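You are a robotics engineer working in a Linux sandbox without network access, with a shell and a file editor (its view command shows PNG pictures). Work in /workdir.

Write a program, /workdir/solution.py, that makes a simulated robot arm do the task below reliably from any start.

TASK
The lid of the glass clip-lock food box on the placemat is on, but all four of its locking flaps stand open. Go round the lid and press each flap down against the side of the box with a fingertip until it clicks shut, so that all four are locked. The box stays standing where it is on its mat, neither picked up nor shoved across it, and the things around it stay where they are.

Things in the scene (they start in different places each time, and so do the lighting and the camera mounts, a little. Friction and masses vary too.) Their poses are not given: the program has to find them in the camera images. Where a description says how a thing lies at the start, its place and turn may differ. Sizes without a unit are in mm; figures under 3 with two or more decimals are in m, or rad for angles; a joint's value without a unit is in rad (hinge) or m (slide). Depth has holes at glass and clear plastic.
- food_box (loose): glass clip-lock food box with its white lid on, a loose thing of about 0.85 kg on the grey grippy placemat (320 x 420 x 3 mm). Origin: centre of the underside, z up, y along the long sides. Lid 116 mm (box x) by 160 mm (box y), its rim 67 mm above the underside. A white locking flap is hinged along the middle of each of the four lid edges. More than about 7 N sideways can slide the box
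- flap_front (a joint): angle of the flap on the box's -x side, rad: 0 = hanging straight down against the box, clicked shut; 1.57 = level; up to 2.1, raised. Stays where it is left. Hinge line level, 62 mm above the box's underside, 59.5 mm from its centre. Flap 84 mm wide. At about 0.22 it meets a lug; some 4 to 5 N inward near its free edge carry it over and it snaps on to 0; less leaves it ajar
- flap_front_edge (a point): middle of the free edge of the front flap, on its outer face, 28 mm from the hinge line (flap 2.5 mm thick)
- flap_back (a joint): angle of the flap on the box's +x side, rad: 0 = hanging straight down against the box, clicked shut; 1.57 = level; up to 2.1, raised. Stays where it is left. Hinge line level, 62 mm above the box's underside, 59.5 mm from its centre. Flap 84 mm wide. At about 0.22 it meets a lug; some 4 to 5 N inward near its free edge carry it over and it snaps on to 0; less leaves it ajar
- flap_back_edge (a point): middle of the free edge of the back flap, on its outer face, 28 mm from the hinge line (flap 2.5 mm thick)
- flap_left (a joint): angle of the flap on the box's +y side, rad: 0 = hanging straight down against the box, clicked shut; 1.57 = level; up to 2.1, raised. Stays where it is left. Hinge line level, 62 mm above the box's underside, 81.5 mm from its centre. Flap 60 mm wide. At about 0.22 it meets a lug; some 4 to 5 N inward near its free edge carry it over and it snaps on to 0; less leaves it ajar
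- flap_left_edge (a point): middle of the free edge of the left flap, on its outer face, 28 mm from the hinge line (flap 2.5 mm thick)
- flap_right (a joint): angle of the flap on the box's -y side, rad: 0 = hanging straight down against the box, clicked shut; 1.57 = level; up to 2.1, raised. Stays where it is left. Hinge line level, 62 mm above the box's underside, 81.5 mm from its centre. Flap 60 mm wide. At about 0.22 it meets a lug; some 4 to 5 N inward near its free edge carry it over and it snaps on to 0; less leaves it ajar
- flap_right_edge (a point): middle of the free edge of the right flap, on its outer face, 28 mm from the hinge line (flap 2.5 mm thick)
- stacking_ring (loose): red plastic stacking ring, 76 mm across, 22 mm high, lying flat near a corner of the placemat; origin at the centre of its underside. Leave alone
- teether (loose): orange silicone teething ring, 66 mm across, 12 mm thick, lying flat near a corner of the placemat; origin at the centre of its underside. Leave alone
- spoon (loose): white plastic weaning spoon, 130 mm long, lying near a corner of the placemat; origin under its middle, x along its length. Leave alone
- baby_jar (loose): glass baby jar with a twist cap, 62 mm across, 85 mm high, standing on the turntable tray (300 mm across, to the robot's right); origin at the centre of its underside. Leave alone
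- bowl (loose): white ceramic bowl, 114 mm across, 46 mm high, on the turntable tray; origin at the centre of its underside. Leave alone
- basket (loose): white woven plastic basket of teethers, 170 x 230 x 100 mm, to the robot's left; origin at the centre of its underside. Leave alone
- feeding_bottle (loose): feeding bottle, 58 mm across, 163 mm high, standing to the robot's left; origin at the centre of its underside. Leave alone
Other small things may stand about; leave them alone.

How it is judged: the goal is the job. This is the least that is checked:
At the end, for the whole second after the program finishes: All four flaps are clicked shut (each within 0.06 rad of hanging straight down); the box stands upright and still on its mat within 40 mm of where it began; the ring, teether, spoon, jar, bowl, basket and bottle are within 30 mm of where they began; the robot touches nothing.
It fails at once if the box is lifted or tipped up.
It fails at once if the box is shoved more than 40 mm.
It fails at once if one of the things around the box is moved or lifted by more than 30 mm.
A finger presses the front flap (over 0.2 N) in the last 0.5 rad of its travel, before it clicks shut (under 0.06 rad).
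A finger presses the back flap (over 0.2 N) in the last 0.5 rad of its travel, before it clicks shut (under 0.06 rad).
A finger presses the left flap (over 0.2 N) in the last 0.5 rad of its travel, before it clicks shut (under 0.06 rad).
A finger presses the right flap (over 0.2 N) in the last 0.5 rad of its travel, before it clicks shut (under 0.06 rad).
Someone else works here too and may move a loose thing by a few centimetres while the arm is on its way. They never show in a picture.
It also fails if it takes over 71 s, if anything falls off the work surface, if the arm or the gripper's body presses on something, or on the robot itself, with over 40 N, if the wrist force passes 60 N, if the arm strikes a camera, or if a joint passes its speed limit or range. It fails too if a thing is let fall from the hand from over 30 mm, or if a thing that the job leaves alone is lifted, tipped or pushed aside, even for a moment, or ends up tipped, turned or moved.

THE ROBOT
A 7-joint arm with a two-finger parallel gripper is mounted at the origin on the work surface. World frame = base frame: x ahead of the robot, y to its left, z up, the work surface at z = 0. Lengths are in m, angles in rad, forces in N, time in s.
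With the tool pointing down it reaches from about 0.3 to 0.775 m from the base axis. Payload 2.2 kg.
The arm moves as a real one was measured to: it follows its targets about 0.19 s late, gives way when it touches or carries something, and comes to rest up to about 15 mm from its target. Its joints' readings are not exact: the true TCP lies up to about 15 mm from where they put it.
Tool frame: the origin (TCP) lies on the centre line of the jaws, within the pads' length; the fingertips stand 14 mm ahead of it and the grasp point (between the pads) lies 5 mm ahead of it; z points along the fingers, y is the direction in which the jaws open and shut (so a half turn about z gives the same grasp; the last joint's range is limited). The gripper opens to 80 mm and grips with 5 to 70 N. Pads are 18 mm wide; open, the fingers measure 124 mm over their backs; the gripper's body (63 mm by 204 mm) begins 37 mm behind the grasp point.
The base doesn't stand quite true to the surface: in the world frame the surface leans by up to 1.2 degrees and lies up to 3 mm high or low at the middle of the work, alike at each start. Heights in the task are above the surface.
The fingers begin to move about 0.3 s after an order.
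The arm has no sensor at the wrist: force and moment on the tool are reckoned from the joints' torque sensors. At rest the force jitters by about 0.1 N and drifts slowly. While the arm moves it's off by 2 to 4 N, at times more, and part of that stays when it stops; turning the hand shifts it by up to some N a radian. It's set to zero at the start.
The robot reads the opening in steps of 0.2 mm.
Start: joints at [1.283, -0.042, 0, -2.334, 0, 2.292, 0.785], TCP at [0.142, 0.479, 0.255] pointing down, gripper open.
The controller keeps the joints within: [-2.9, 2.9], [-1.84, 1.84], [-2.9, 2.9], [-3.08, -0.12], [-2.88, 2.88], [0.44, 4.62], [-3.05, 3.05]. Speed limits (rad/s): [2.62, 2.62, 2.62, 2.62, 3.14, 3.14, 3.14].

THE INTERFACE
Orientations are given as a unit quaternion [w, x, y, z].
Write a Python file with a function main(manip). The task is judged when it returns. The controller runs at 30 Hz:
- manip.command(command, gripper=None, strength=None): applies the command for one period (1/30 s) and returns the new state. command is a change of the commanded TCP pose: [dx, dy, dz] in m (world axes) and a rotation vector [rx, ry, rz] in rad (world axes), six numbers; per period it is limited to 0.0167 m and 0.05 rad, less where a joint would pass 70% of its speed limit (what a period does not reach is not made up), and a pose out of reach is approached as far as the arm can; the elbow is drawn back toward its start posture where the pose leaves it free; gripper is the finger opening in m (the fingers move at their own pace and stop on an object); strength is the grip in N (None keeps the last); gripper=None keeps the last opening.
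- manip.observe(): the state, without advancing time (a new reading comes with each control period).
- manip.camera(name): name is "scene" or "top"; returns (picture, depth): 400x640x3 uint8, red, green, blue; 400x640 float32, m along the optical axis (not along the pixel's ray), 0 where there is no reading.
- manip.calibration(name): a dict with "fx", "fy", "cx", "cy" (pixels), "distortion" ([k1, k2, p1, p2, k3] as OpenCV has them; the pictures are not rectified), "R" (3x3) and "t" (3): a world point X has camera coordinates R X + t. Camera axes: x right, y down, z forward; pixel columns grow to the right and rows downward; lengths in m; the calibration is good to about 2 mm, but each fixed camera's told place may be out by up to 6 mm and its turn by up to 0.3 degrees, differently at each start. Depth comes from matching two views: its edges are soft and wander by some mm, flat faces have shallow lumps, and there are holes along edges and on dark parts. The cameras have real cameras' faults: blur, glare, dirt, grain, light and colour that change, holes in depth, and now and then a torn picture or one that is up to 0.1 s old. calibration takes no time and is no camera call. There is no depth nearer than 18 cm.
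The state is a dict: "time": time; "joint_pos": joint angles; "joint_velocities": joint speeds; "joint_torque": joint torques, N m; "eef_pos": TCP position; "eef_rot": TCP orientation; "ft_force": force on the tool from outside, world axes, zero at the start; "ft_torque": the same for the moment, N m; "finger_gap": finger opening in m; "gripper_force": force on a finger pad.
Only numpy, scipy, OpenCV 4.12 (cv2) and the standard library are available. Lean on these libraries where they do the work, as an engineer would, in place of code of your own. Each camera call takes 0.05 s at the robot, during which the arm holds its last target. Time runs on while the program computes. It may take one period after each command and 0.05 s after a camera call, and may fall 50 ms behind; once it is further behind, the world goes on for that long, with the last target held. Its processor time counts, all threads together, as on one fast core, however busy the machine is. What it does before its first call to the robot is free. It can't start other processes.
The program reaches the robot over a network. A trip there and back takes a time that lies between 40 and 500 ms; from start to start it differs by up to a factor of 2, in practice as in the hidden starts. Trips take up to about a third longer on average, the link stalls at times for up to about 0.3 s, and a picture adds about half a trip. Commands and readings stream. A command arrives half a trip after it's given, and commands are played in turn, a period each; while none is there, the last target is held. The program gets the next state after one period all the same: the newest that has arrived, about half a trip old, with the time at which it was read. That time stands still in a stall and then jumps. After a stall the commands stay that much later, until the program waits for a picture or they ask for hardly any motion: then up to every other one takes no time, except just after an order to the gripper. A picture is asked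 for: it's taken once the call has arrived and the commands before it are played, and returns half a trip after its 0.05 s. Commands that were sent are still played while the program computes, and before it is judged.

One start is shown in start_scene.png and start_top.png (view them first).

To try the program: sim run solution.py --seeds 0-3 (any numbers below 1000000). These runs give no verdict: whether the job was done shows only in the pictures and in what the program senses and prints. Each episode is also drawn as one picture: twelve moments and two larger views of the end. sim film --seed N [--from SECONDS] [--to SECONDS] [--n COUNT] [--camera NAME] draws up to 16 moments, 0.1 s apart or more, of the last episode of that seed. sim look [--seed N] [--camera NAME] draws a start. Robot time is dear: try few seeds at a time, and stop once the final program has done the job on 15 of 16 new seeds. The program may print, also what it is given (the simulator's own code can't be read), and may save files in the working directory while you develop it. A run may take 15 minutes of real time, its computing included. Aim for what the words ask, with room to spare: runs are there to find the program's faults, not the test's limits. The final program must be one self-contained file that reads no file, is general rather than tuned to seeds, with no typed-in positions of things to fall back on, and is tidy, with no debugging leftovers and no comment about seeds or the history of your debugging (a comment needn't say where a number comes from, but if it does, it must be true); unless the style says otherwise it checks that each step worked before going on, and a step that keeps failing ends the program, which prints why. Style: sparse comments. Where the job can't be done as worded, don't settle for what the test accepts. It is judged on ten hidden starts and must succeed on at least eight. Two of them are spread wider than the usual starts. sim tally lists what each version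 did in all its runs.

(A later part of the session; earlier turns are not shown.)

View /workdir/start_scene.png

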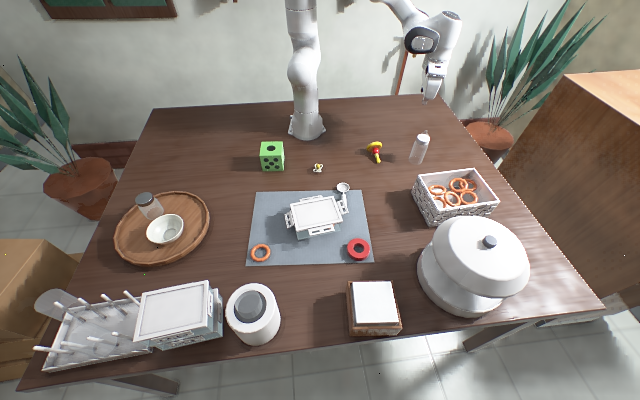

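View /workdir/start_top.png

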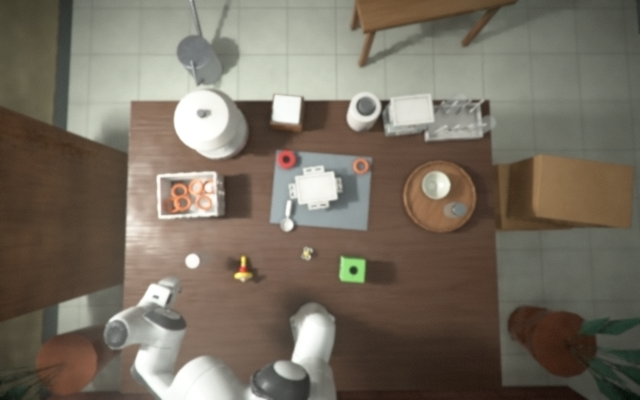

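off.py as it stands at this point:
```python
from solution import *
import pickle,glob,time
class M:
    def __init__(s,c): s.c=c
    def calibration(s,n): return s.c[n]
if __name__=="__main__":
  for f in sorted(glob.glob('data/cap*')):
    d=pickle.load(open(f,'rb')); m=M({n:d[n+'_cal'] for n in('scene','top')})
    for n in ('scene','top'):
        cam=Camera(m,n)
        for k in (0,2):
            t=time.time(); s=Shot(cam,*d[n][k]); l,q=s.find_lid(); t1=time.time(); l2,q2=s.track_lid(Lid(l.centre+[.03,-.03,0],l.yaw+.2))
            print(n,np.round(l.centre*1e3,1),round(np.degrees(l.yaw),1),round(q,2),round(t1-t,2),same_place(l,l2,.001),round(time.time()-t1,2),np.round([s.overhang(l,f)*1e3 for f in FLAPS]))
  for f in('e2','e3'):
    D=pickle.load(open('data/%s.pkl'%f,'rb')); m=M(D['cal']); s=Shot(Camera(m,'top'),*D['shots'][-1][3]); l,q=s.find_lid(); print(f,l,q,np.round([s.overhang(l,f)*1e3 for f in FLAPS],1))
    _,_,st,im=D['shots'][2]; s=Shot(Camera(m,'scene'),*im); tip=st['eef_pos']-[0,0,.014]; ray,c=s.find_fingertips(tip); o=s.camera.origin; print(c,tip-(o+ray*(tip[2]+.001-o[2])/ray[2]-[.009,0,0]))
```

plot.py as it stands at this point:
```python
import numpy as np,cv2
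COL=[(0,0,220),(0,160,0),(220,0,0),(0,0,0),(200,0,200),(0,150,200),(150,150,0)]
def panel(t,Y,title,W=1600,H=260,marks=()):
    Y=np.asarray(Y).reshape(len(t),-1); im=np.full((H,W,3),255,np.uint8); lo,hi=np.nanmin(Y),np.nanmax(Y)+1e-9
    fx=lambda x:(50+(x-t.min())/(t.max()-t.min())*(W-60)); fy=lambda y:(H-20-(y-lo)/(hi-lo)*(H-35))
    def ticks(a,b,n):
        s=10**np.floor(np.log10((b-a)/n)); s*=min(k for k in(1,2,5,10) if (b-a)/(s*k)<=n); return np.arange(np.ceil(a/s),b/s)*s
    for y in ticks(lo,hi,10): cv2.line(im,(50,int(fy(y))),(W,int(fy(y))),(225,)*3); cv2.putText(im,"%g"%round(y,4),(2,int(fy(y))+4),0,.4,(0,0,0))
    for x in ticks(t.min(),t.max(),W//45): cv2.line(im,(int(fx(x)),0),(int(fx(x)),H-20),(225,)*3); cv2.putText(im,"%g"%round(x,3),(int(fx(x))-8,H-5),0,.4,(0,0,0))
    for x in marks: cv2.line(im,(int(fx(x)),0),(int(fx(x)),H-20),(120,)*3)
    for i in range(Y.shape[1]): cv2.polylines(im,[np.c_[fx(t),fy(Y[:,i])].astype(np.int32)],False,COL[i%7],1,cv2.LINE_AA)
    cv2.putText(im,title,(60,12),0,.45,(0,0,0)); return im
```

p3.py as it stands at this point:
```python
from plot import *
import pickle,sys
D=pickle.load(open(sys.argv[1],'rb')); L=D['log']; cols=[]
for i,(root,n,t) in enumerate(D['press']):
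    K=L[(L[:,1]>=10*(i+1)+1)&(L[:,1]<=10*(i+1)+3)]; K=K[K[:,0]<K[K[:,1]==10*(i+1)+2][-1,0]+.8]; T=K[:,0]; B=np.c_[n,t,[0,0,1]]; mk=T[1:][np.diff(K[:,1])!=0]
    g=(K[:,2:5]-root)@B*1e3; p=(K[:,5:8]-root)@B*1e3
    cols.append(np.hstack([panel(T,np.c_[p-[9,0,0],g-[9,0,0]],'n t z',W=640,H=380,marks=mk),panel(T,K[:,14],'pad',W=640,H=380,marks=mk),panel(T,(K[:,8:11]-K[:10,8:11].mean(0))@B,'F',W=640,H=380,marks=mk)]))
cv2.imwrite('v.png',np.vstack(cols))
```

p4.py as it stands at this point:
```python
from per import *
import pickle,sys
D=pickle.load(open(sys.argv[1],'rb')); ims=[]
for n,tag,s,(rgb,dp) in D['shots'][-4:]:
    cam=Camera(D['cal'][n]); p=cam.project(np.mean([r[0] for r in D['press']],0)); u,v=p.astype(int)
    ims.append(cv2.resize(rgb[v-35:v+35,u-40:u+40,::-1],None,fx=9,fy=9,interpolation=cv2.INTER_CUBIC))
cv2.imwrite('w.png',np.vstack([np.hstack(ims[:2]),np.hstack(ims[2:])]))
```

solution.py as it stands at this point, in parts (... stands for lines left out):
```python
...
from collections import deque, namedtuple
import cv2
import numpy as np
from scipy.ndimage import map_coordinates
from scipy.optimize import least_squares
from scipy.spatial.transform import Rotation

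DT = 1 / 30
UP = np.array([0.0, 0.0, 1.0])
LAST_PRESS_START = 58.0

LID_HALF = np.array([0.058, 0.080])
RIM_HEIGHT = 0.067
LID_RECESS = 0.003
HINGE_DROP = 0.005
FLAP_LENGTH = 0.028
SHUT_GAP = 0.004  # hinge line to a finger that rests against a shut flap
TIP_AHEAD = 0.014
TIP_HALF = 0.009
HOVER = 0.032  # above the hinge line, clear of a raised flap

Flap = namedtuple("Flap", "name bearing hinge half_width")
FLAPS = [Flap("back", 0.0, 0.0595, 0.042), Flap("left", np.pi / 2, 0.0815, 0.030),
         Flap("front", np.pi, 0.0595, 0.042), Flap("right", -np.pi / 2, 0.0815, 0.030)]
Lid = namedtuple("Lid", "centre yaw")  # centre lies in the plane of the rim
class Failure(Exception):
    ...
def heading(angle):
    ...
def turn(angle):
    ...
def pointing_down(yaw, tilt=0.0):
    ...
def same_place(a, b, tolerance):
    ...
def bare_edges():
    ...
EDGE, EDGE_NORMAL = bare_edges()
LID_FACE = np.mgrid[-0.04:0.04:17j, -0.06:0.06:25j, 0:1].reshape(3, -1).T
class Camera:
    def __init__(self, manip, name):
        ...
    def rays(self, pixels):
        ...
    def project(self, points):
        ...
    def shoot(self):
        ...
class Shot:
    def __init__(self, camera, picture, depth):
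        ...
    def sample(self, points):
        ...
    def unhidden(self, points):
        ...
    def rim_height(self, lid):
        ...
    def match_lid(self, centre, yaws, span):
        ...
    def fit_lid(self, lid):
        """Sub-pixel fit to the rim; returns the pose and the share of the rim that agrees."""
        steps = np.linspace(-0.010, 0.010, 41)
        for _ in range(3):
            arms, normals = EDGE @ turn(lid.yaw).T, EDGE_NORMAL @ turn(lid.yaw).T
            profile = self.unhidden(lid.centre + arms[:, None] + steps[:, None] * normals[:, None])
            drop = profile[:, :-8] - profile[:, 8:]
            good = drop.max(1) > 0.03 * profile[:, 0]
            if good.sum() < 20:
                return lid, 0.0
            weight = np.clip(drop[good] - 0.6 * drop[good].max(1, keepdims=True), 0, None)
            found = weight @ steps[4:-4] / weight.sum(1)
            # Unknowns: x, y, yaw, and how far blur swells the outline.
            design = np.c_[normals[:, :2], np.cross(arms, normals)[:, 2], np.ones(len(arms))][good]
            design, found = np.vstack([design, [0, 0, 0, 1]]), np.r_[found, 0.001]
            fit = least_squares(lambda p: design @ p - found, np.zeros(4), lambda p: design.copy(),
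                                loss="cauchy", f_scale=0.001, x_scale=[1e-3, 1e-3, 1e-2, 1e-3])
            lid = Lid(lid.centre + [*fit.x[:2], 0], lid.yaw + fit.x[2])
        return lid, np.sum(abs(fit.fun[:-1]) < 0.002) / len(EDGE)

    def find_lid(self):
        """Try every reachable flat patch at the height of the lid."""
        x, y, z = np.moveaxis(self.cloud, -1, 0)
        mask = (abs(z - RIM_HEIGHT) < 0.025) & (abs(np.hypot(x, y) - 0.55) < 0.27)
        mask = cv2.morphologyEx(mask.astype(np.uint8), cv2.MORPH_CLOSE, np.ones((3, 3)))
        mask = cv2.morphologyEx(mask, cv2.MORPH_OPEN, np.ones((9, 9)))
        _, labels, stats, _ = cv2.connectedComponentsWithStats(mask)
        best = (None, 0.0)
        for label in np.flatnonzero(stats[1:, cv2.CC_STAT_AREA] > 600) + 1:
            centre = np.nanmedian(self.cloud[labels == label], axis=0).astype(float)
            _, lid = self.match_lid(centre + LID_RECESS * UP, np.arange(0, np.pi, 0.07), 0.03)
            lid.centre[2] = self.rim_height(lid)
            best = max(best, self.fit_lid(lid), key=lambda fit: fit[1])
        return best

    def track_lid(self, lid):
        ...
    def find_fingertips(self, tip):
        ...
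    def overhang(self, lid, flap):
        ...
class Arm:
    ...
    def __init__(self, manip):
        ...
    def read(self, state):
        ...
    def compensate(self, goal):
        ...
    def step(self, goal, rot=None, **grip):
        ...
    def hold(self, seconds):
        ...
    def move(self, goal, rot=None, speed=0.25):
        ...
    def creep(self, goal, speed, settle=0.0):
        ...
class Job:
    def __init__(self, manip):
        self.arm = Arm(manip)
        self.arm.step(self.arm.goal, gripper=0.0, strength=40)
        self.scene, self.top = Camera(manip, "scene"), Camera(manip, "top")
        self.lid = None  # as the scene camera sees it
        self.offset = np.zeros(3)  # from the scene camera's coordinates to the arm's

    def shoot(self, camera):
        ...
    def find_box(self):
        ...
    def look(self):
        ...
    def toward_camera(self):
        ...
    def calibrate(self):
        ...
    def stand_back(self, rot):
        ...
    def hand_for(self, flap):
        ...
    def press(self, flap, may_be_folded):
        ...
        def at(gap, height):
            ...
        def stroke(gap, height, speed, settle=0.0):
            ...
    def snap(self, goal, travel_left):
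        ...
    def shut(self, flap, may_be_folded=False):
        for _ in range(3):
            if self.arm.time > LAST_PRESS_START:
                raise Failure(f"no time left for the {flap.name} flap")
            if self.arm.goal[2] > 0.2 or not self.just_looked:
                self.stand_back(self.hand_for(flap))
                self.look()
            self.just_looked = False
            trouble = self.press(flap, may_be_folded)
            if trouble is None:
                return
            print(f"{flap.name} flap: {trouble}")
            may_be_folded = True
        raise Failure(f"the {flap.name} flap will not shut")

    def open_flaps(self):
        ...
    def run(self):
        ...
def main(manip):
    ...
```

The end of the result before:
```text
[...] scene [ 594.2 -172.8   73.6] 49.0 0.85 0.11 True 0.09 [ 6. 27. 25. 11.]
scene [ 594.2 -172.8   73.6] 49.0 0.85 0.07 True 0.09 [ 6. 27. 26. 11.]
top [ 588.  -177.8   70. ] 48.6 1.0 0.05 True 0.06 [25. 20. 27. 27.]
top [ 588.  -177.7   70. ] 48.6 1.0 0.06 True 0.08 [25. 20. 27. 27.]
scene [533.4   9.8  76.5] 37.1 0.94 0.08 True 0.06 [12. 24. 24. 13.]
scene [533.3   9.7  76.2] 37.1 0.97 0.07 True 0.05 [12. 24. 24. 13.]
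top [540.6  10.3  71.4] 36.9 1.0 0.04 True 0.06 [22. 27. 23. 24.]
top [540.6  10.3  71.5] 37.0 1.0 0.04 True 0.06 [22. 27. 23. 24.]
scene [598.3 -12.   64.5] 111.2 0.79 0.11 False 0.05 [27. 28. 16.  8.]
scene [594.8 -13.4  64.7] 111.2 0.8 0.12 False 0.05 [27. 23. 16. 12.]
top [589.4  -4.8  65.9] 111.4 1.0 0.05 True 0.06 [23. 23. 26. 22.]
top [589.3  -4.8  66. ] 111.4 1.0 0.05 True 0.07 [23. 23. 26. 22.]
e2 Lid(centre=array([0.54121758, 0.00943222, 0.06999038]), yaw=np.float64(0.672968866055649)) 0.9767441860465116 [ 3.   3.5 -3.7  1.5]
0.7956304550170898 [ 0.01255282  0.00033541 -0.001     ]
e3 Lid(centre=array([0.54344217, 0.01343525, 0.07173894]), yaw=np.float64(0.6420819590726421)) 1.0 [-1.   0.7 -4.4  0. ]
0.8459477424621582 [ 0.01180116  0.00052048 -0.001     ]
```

```bash
cd /workdir; python3 - <<'E'
s=open('solution.py').read()
old=s[s.index("            # Unknowns: x, y, yaw"):s.index("    def find_lid")]
new='''            # On the near side the edge seen may be anywhere down the skirt, so it counts for less.
            sight = self.camera.origin - lid.centre
            skirt = LID_SKIRT * np.clip(normals[good] @ sight / sight[2], 0, None)
            sigma = np.r_[0.001 + skirt / 2, 0.0003]
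            # Unknowns: x, y, yaw, and how far blur swells the outline.
            design = np.c_[normals[:, :2], np.cross(arms, normals)[:, 2], np.ones(len(arms))][good]
            design = np.vstack([design, [0, 0, 0, 1]]) / sigma[:, None]
            found = np.r_[found - skirt / 2, 0.001] / sigma
            fit = least_squares(lambda p: design @ p - found, np.zeros(4), lambda p: design.copy(),
                                loss="cauchy", x_scale=[1e-3, 1e-3, 1e-2, 1e-3])
            lid = Lid(lid.centre + [*fit.x[:2], 0], lid.yaw + fit.x[2])
        return lid, np.sum(abs(fit.fun[:-1]) < 1.8) / len(EDGE)

'''
s=s.replace(old,new).replace("LID_RECESS = 0.003\n","LID_RECESS = 0.003\nLID_SKIRT = 0.006\n")
s=s.replace("if self.arm.goal[2] > 0.2 or not self.just_looked:","if not self.just_looked:").replace("        self.offset = np.zeros(3)  #","        self.just_looked = False\n        self.offset = np.zeros(3)  #")
open('solution.py','w').write(s)
E
python3 off.py
cat > p3.py <<'E'
from plot import *
import pickle,sys
rows=[]
for f in sys.argv[1:]:
  D=pickle.load(open(f,'rb')); L=D['log']; cols=[]
  for i,(root,n,t,name) in enumerate(D['press']):
    K=L[(L[:,1]>=10*(i+1))&(L[:,1]<=10*(i+1)+3)]; B=np.c_[n,t,[0,0,1]]
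    K=K[np.argmax(((K[:,2:5]-root)@B)[:,2]<.03):]; T=K[:,0]; mk=T[1:][np.diff(K[:,1])!=0]
    g=(K[:,2:5]-root)@B*1e3; p=(K[:,5:8]-root)@B*1e3
    cols.append(np.vstack([panel(T,np.clip(np.c_[p-[9,0,0],g-[9,0,0]],-45,40),f[-12:]+' '+name,W=480,H=270,marks=mk),panel(T,K[:,14],'pad',W=480,H=170,marks=mk)]))
  while len(cols)%4: cols.append(cols[0]*0+255)
  rows+=[np.hstack(cols[k:k+4]) for k in range(0,len(cols),4)]
cv2.imwrite('v.png',np.vstack(rows))
E
cat solution.py wrap.py > dbg.py; sim run dbg.py --seeds 1-3 | tee out.txt; python3 p3.py $(grep -o '/workdir/data/r_.*pkl' out.txt)
```

View /workdir/v.png

```text
scene [570.2  72.2  67.9] 153.1 1.0 0.12 True 0.09 [22. 27.  0. 21.]
scene [570.2  72.2  67.9] 153.1 1.0 0.06 True 0.07 [22. 27.  0. 21.]
top [577.9  68.3  72.9] 153.4 1.0 0.07 True 0.11 [24. 23. 26. 26.]
top [578.2  68.4  71.3] 153.4 1.0 0.07 True 0.11 [24. 24. 27. 26.]
scene [ 592.8 -173.4   73.6] 49.0 1.0 0.13 True 0.06 [ 7. 27. 24. 12.]
scene [ 592.8 -173.3   73.6] 49.0 1.0 0.07 True 0.11 [ 7. 27. 24. 12.]
top [ 588.2 -178.    70. ] 48.6 1.0 0.07 True 0.1 [25. 21. 27. 27.]
top [ 588.2 -177.9   70. ] 48.6 1.0 0.07 True 0.11 [25. 21. 27. 27.]
scene [532.4   9.7  76.5] 37.3 1.0 0.12 True 0.12 [12. 24. 24. 13.]
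scene [532.3   9.5  76.2] 37.2 1.0 0.13 True 0.09 [12. 24. 23. 13.]
top [540.7  10.3  71.4] 37.0 1.0 0.07 True 0.1 [22. 27. 23. 24.]
top [540.8  10.3  71.5] 37.0 1.0 0.04 True 0.05 [22. 27. 23. 24.]
scene [594.1 -13.3  64.5] 111.2 1.0 0.13 True 0.07 [27. 22. 16. 13.]
scene [594.2 -13.3  64.7] 111.2 1.0 0.13 True 0.06 [27. 22. 16. 13.]
top [589.6  -4.8  65.9] 111.4 1.0 0.07 True 0.09 [23. 23. 26. 22.]
top [589.5  -4.8  66. ] 111.4 1.0 0.07 True 0.08 [23. 23. 26. 22.]
e2 Lid(centre=array([0.54129702, 0.00937448, 0.06999038]), yaw=np.float64(0.6749299642099248)) 0.9767441860465116 [ 3.   3.5 -3.7  1.5]
0.7956304550170898 [ 0.01255282  0.00033541 -0.001     ]
e3 Lid(centre=array([0.54355989, 0.01343103, 0.07173894]), yaw=np.float64(0.6436054119674192)) 1.0 [-1.   0.7 -4.4  0. ]
0.8459477424621582 [ 0.01180116  0.00052048 -0.001     ]
seed 1: ran (54.59 s, 0.42 s of it while the program computed)
  peaks (forces smoothed over 0.04 s; joint_speed as a share of its limit): {'wrist_N': 10.8, 'joint_speed': 0.47}
  printed:
    found [593.7 -13.3  64. ] 111.2
    6.7 right [597.  -11.7  64. ] 111.2 off [ 9.7 -0.2 11.1]
    15.1 left [590.2 -14.4  64. ] 111.2 off [ 9.7 -0.2 11.1]
    23.3 back [590.4 -14.3  64. ] 111.1 off [ 9.7 -0.2 11.1]
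    30.9 front [591.5 -13.8  64. ] 110.5 off [ 9.7 -0.2 11.1]
    right flap: still stands out
    43.6 right [590.2 -14.2  64. ] 111.1 off [ 9.7 -0.2 11.1]
    all four flaps are shut
    overhang [-4.  -3.7 -1.5  5.8]
    /workdir/data/r_687174.pkl
seed 2: ran (41.98 s, 0.12 s of it while the program computed)
  peaks (forces smoothed over 0.04 s; joint_speed as a share of its limit): {'wrist_N': 11.24, 'joint_speed': 0.45}
  printed:
    found [569.5  72.4  66.9] 153.1
    6.4 front [568.8  72.6  66.9] 153.5 off [11.9 -4.2  8. ]
    14.1 back [569.   72.6  66.9] 152.7 off [11.9 -4.2  8. ]
    22.2 right [568.8  72.6  66.9] 152.5 off [11.9 -4.2  8. ]
    30.4 left [566.9  70.7  66.9] 153.9 off [11.9 -4.2  8. ]
    all four flaps are shut
    overhang [-2.4 -2.5 -2.   1.5]
    /workdir/data/r_178909.pkl
seed 3: ran (55.18 s, 0.05 s of it while the program computed)
  peaks (forces smoothed over 0.04 s; joint_speed as a share of its limit): {'wrist_N': 10.46, 'joint_speed': 0.49}
  printed:
    found [ 593.2 -173.3   74. ] 49.0
    7.2 back [ 593.  -171.6   74. ] 47.6 off [ 4.7 -0.6  1.9]
    15.2 front [ 591.1 -173.7   74. ] 49.9 off [ 4.7 -0.6  1.9]
    23.0 left [ 591.5 -173.4   74. ] 50.0 off [ 4.7 -0.6  1.9]
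    30.4 right [ 592.2 -173.9   74. ] 50.0 off [ 4.7 -0.6  1.9]
    back flap: still stands out
    43.5 back [ 583.4 -169.1   74. ] 49.5 off [ 4.7 -0.6  1.9]
    all four flaps are shut
    overhang [ 1.9 -2.6 -1.   0.3]
    /workdir/data/r_260244.pkl
seed 1 drawn, picture: /workdir/pics/film_11_1.png
seed 2 drawn, picture: /workdir/pics/film_11_2.png
seed 3 drawn, picture: /workdir/pics/film_11_3.png
3 run
Traceback (most recent call last):
  File "/workdir/p3.py", line 5, in <module>
    D=pickle.load(open(f,'rb')); L=D['log']; cols=[]
ModuleNotFoundError: No module named 'program'
```

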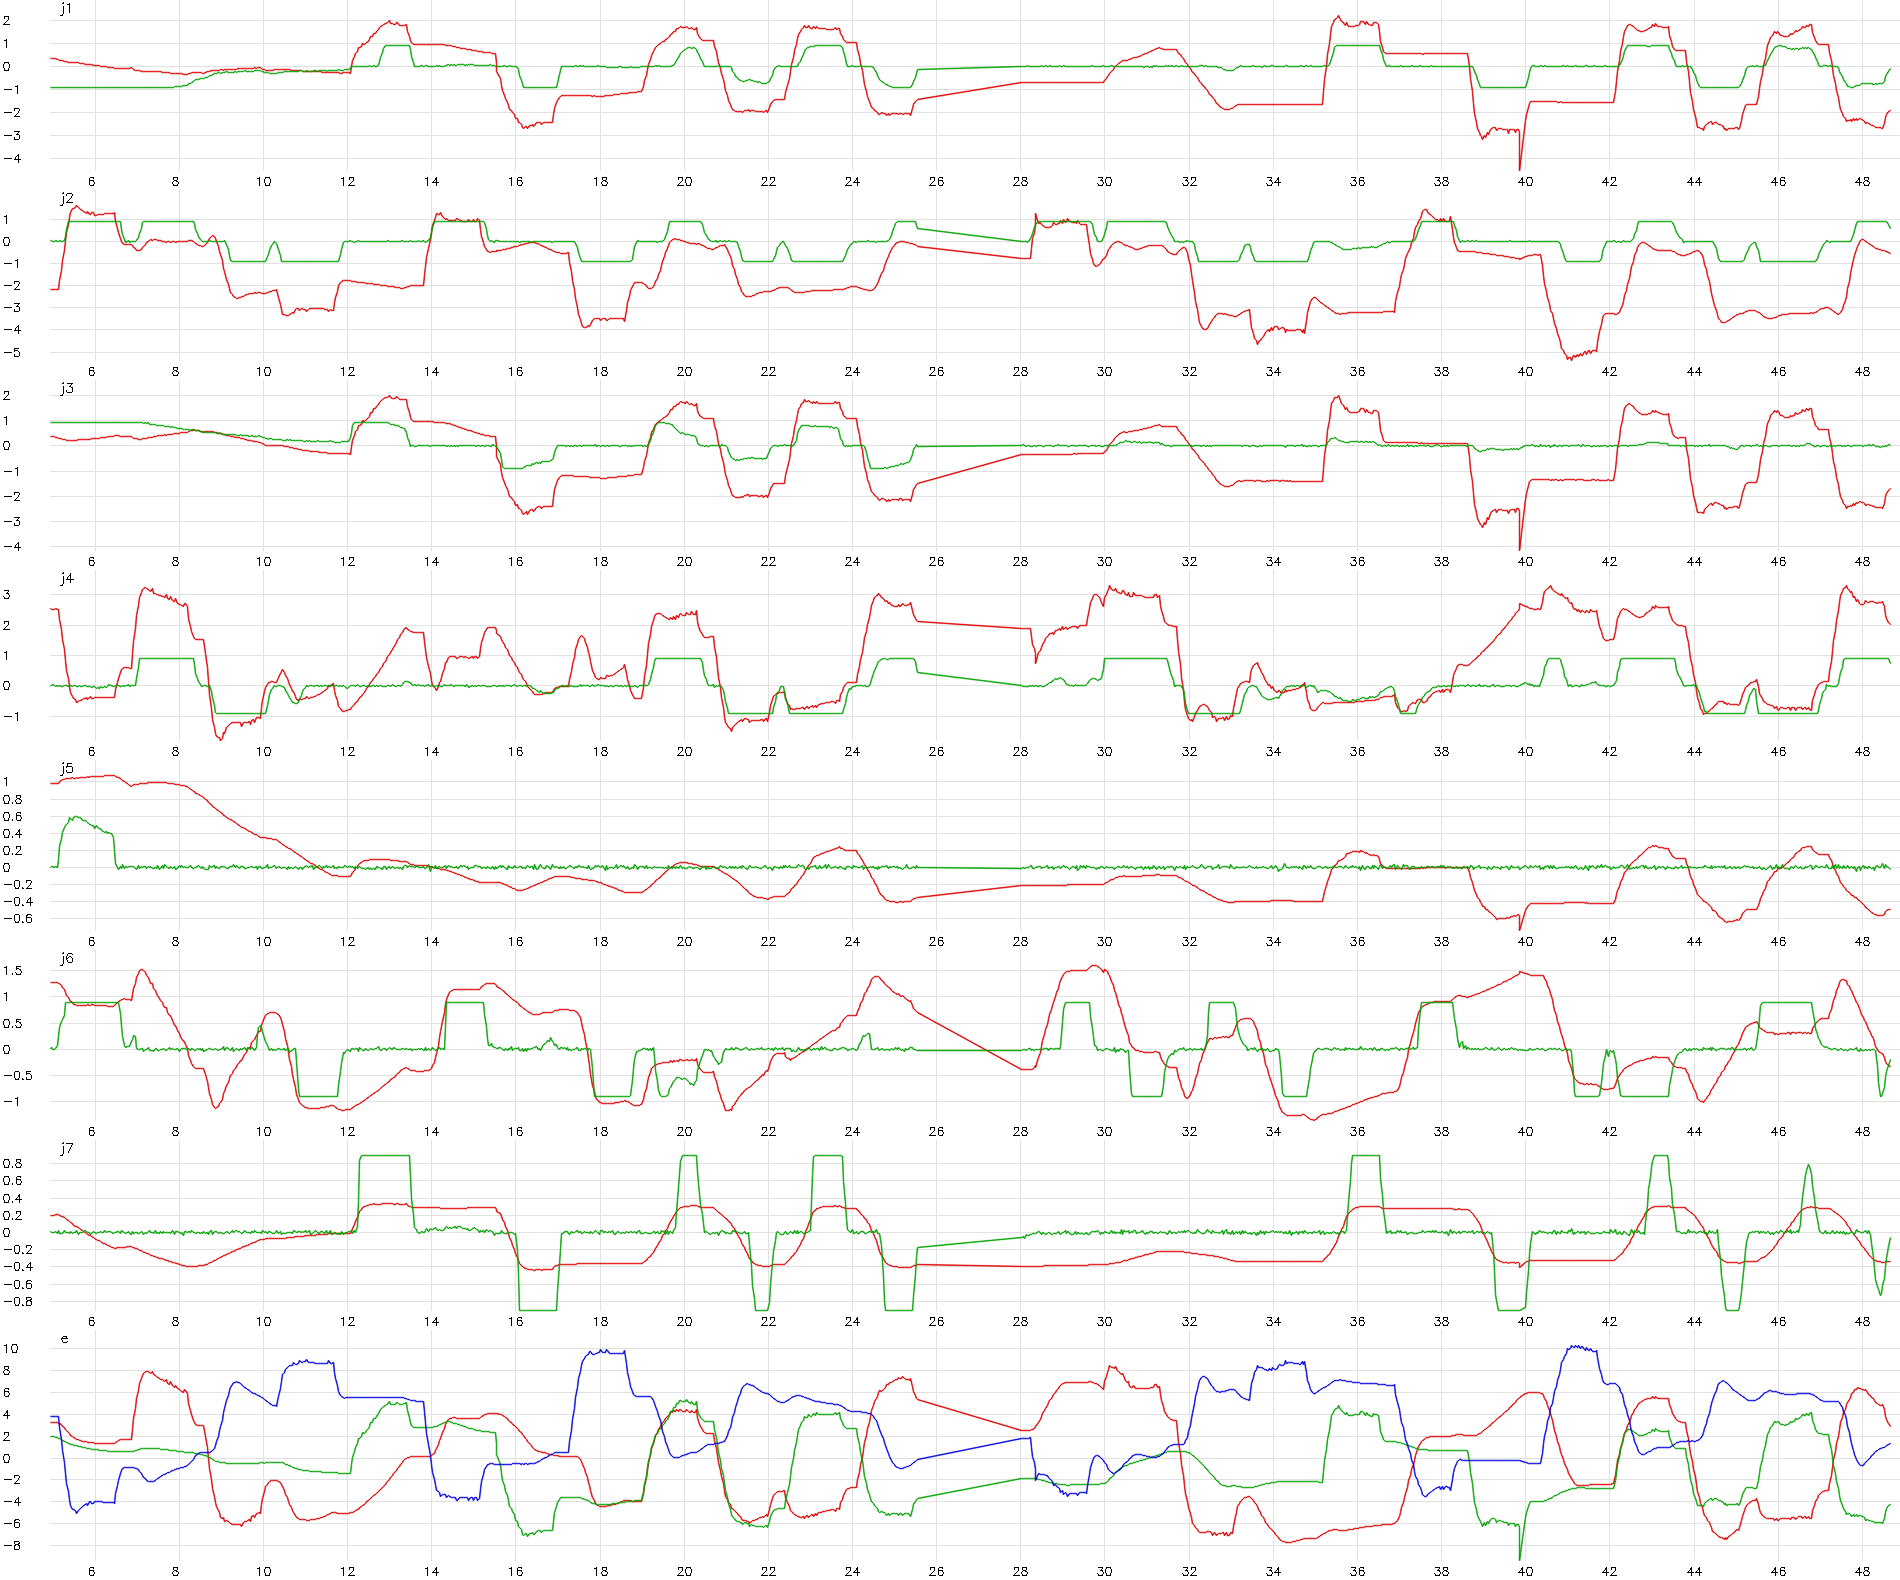

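```bash
cd /workdir; echo "from solution import Lid" > program.py; cat > p4.py <<'E'
from off import *
import sys
rows=[]
for f in sys.argv[1:]:
    D=pickle.load(open(f,'rb')); m=M(D['cal']); ims=[]; S=D['shots']; C={n:Camera(m,n) for n in m.c}
    tops=[s for s in S if s[0]=='top']; sc=[s for s in S if s[0]=='scene' and s[2]['time']<D['log'][D['log'][:,1]==10][0,0]]
    for n,tag,s,(rgb,dp) in [S[0],sc[-1]]+tops[:1]+tops[-1:]+S[-1:]:
        u,v=C[n].project(D['looks'][-1].centre).astype(int)
        ims.append(cv2.resize(rgb[v-35:v+35,u-38:u+38,::-1],None,fx=5,fy=5,interpolation=cv2.INTER_CUBIC))
    while len(ims)<5: ims.append(ims[0]*0)
    rows.append(np.hstack(ims))
cv2.imwrite('w.png',np.vstack(rows))
E
F=$(grep -o '/workdir/data/r_.*pkl' out.txt); python3 p3.py $F; python3 p4.py $F
```

View /workdir/v.png

View /workdir/w.png

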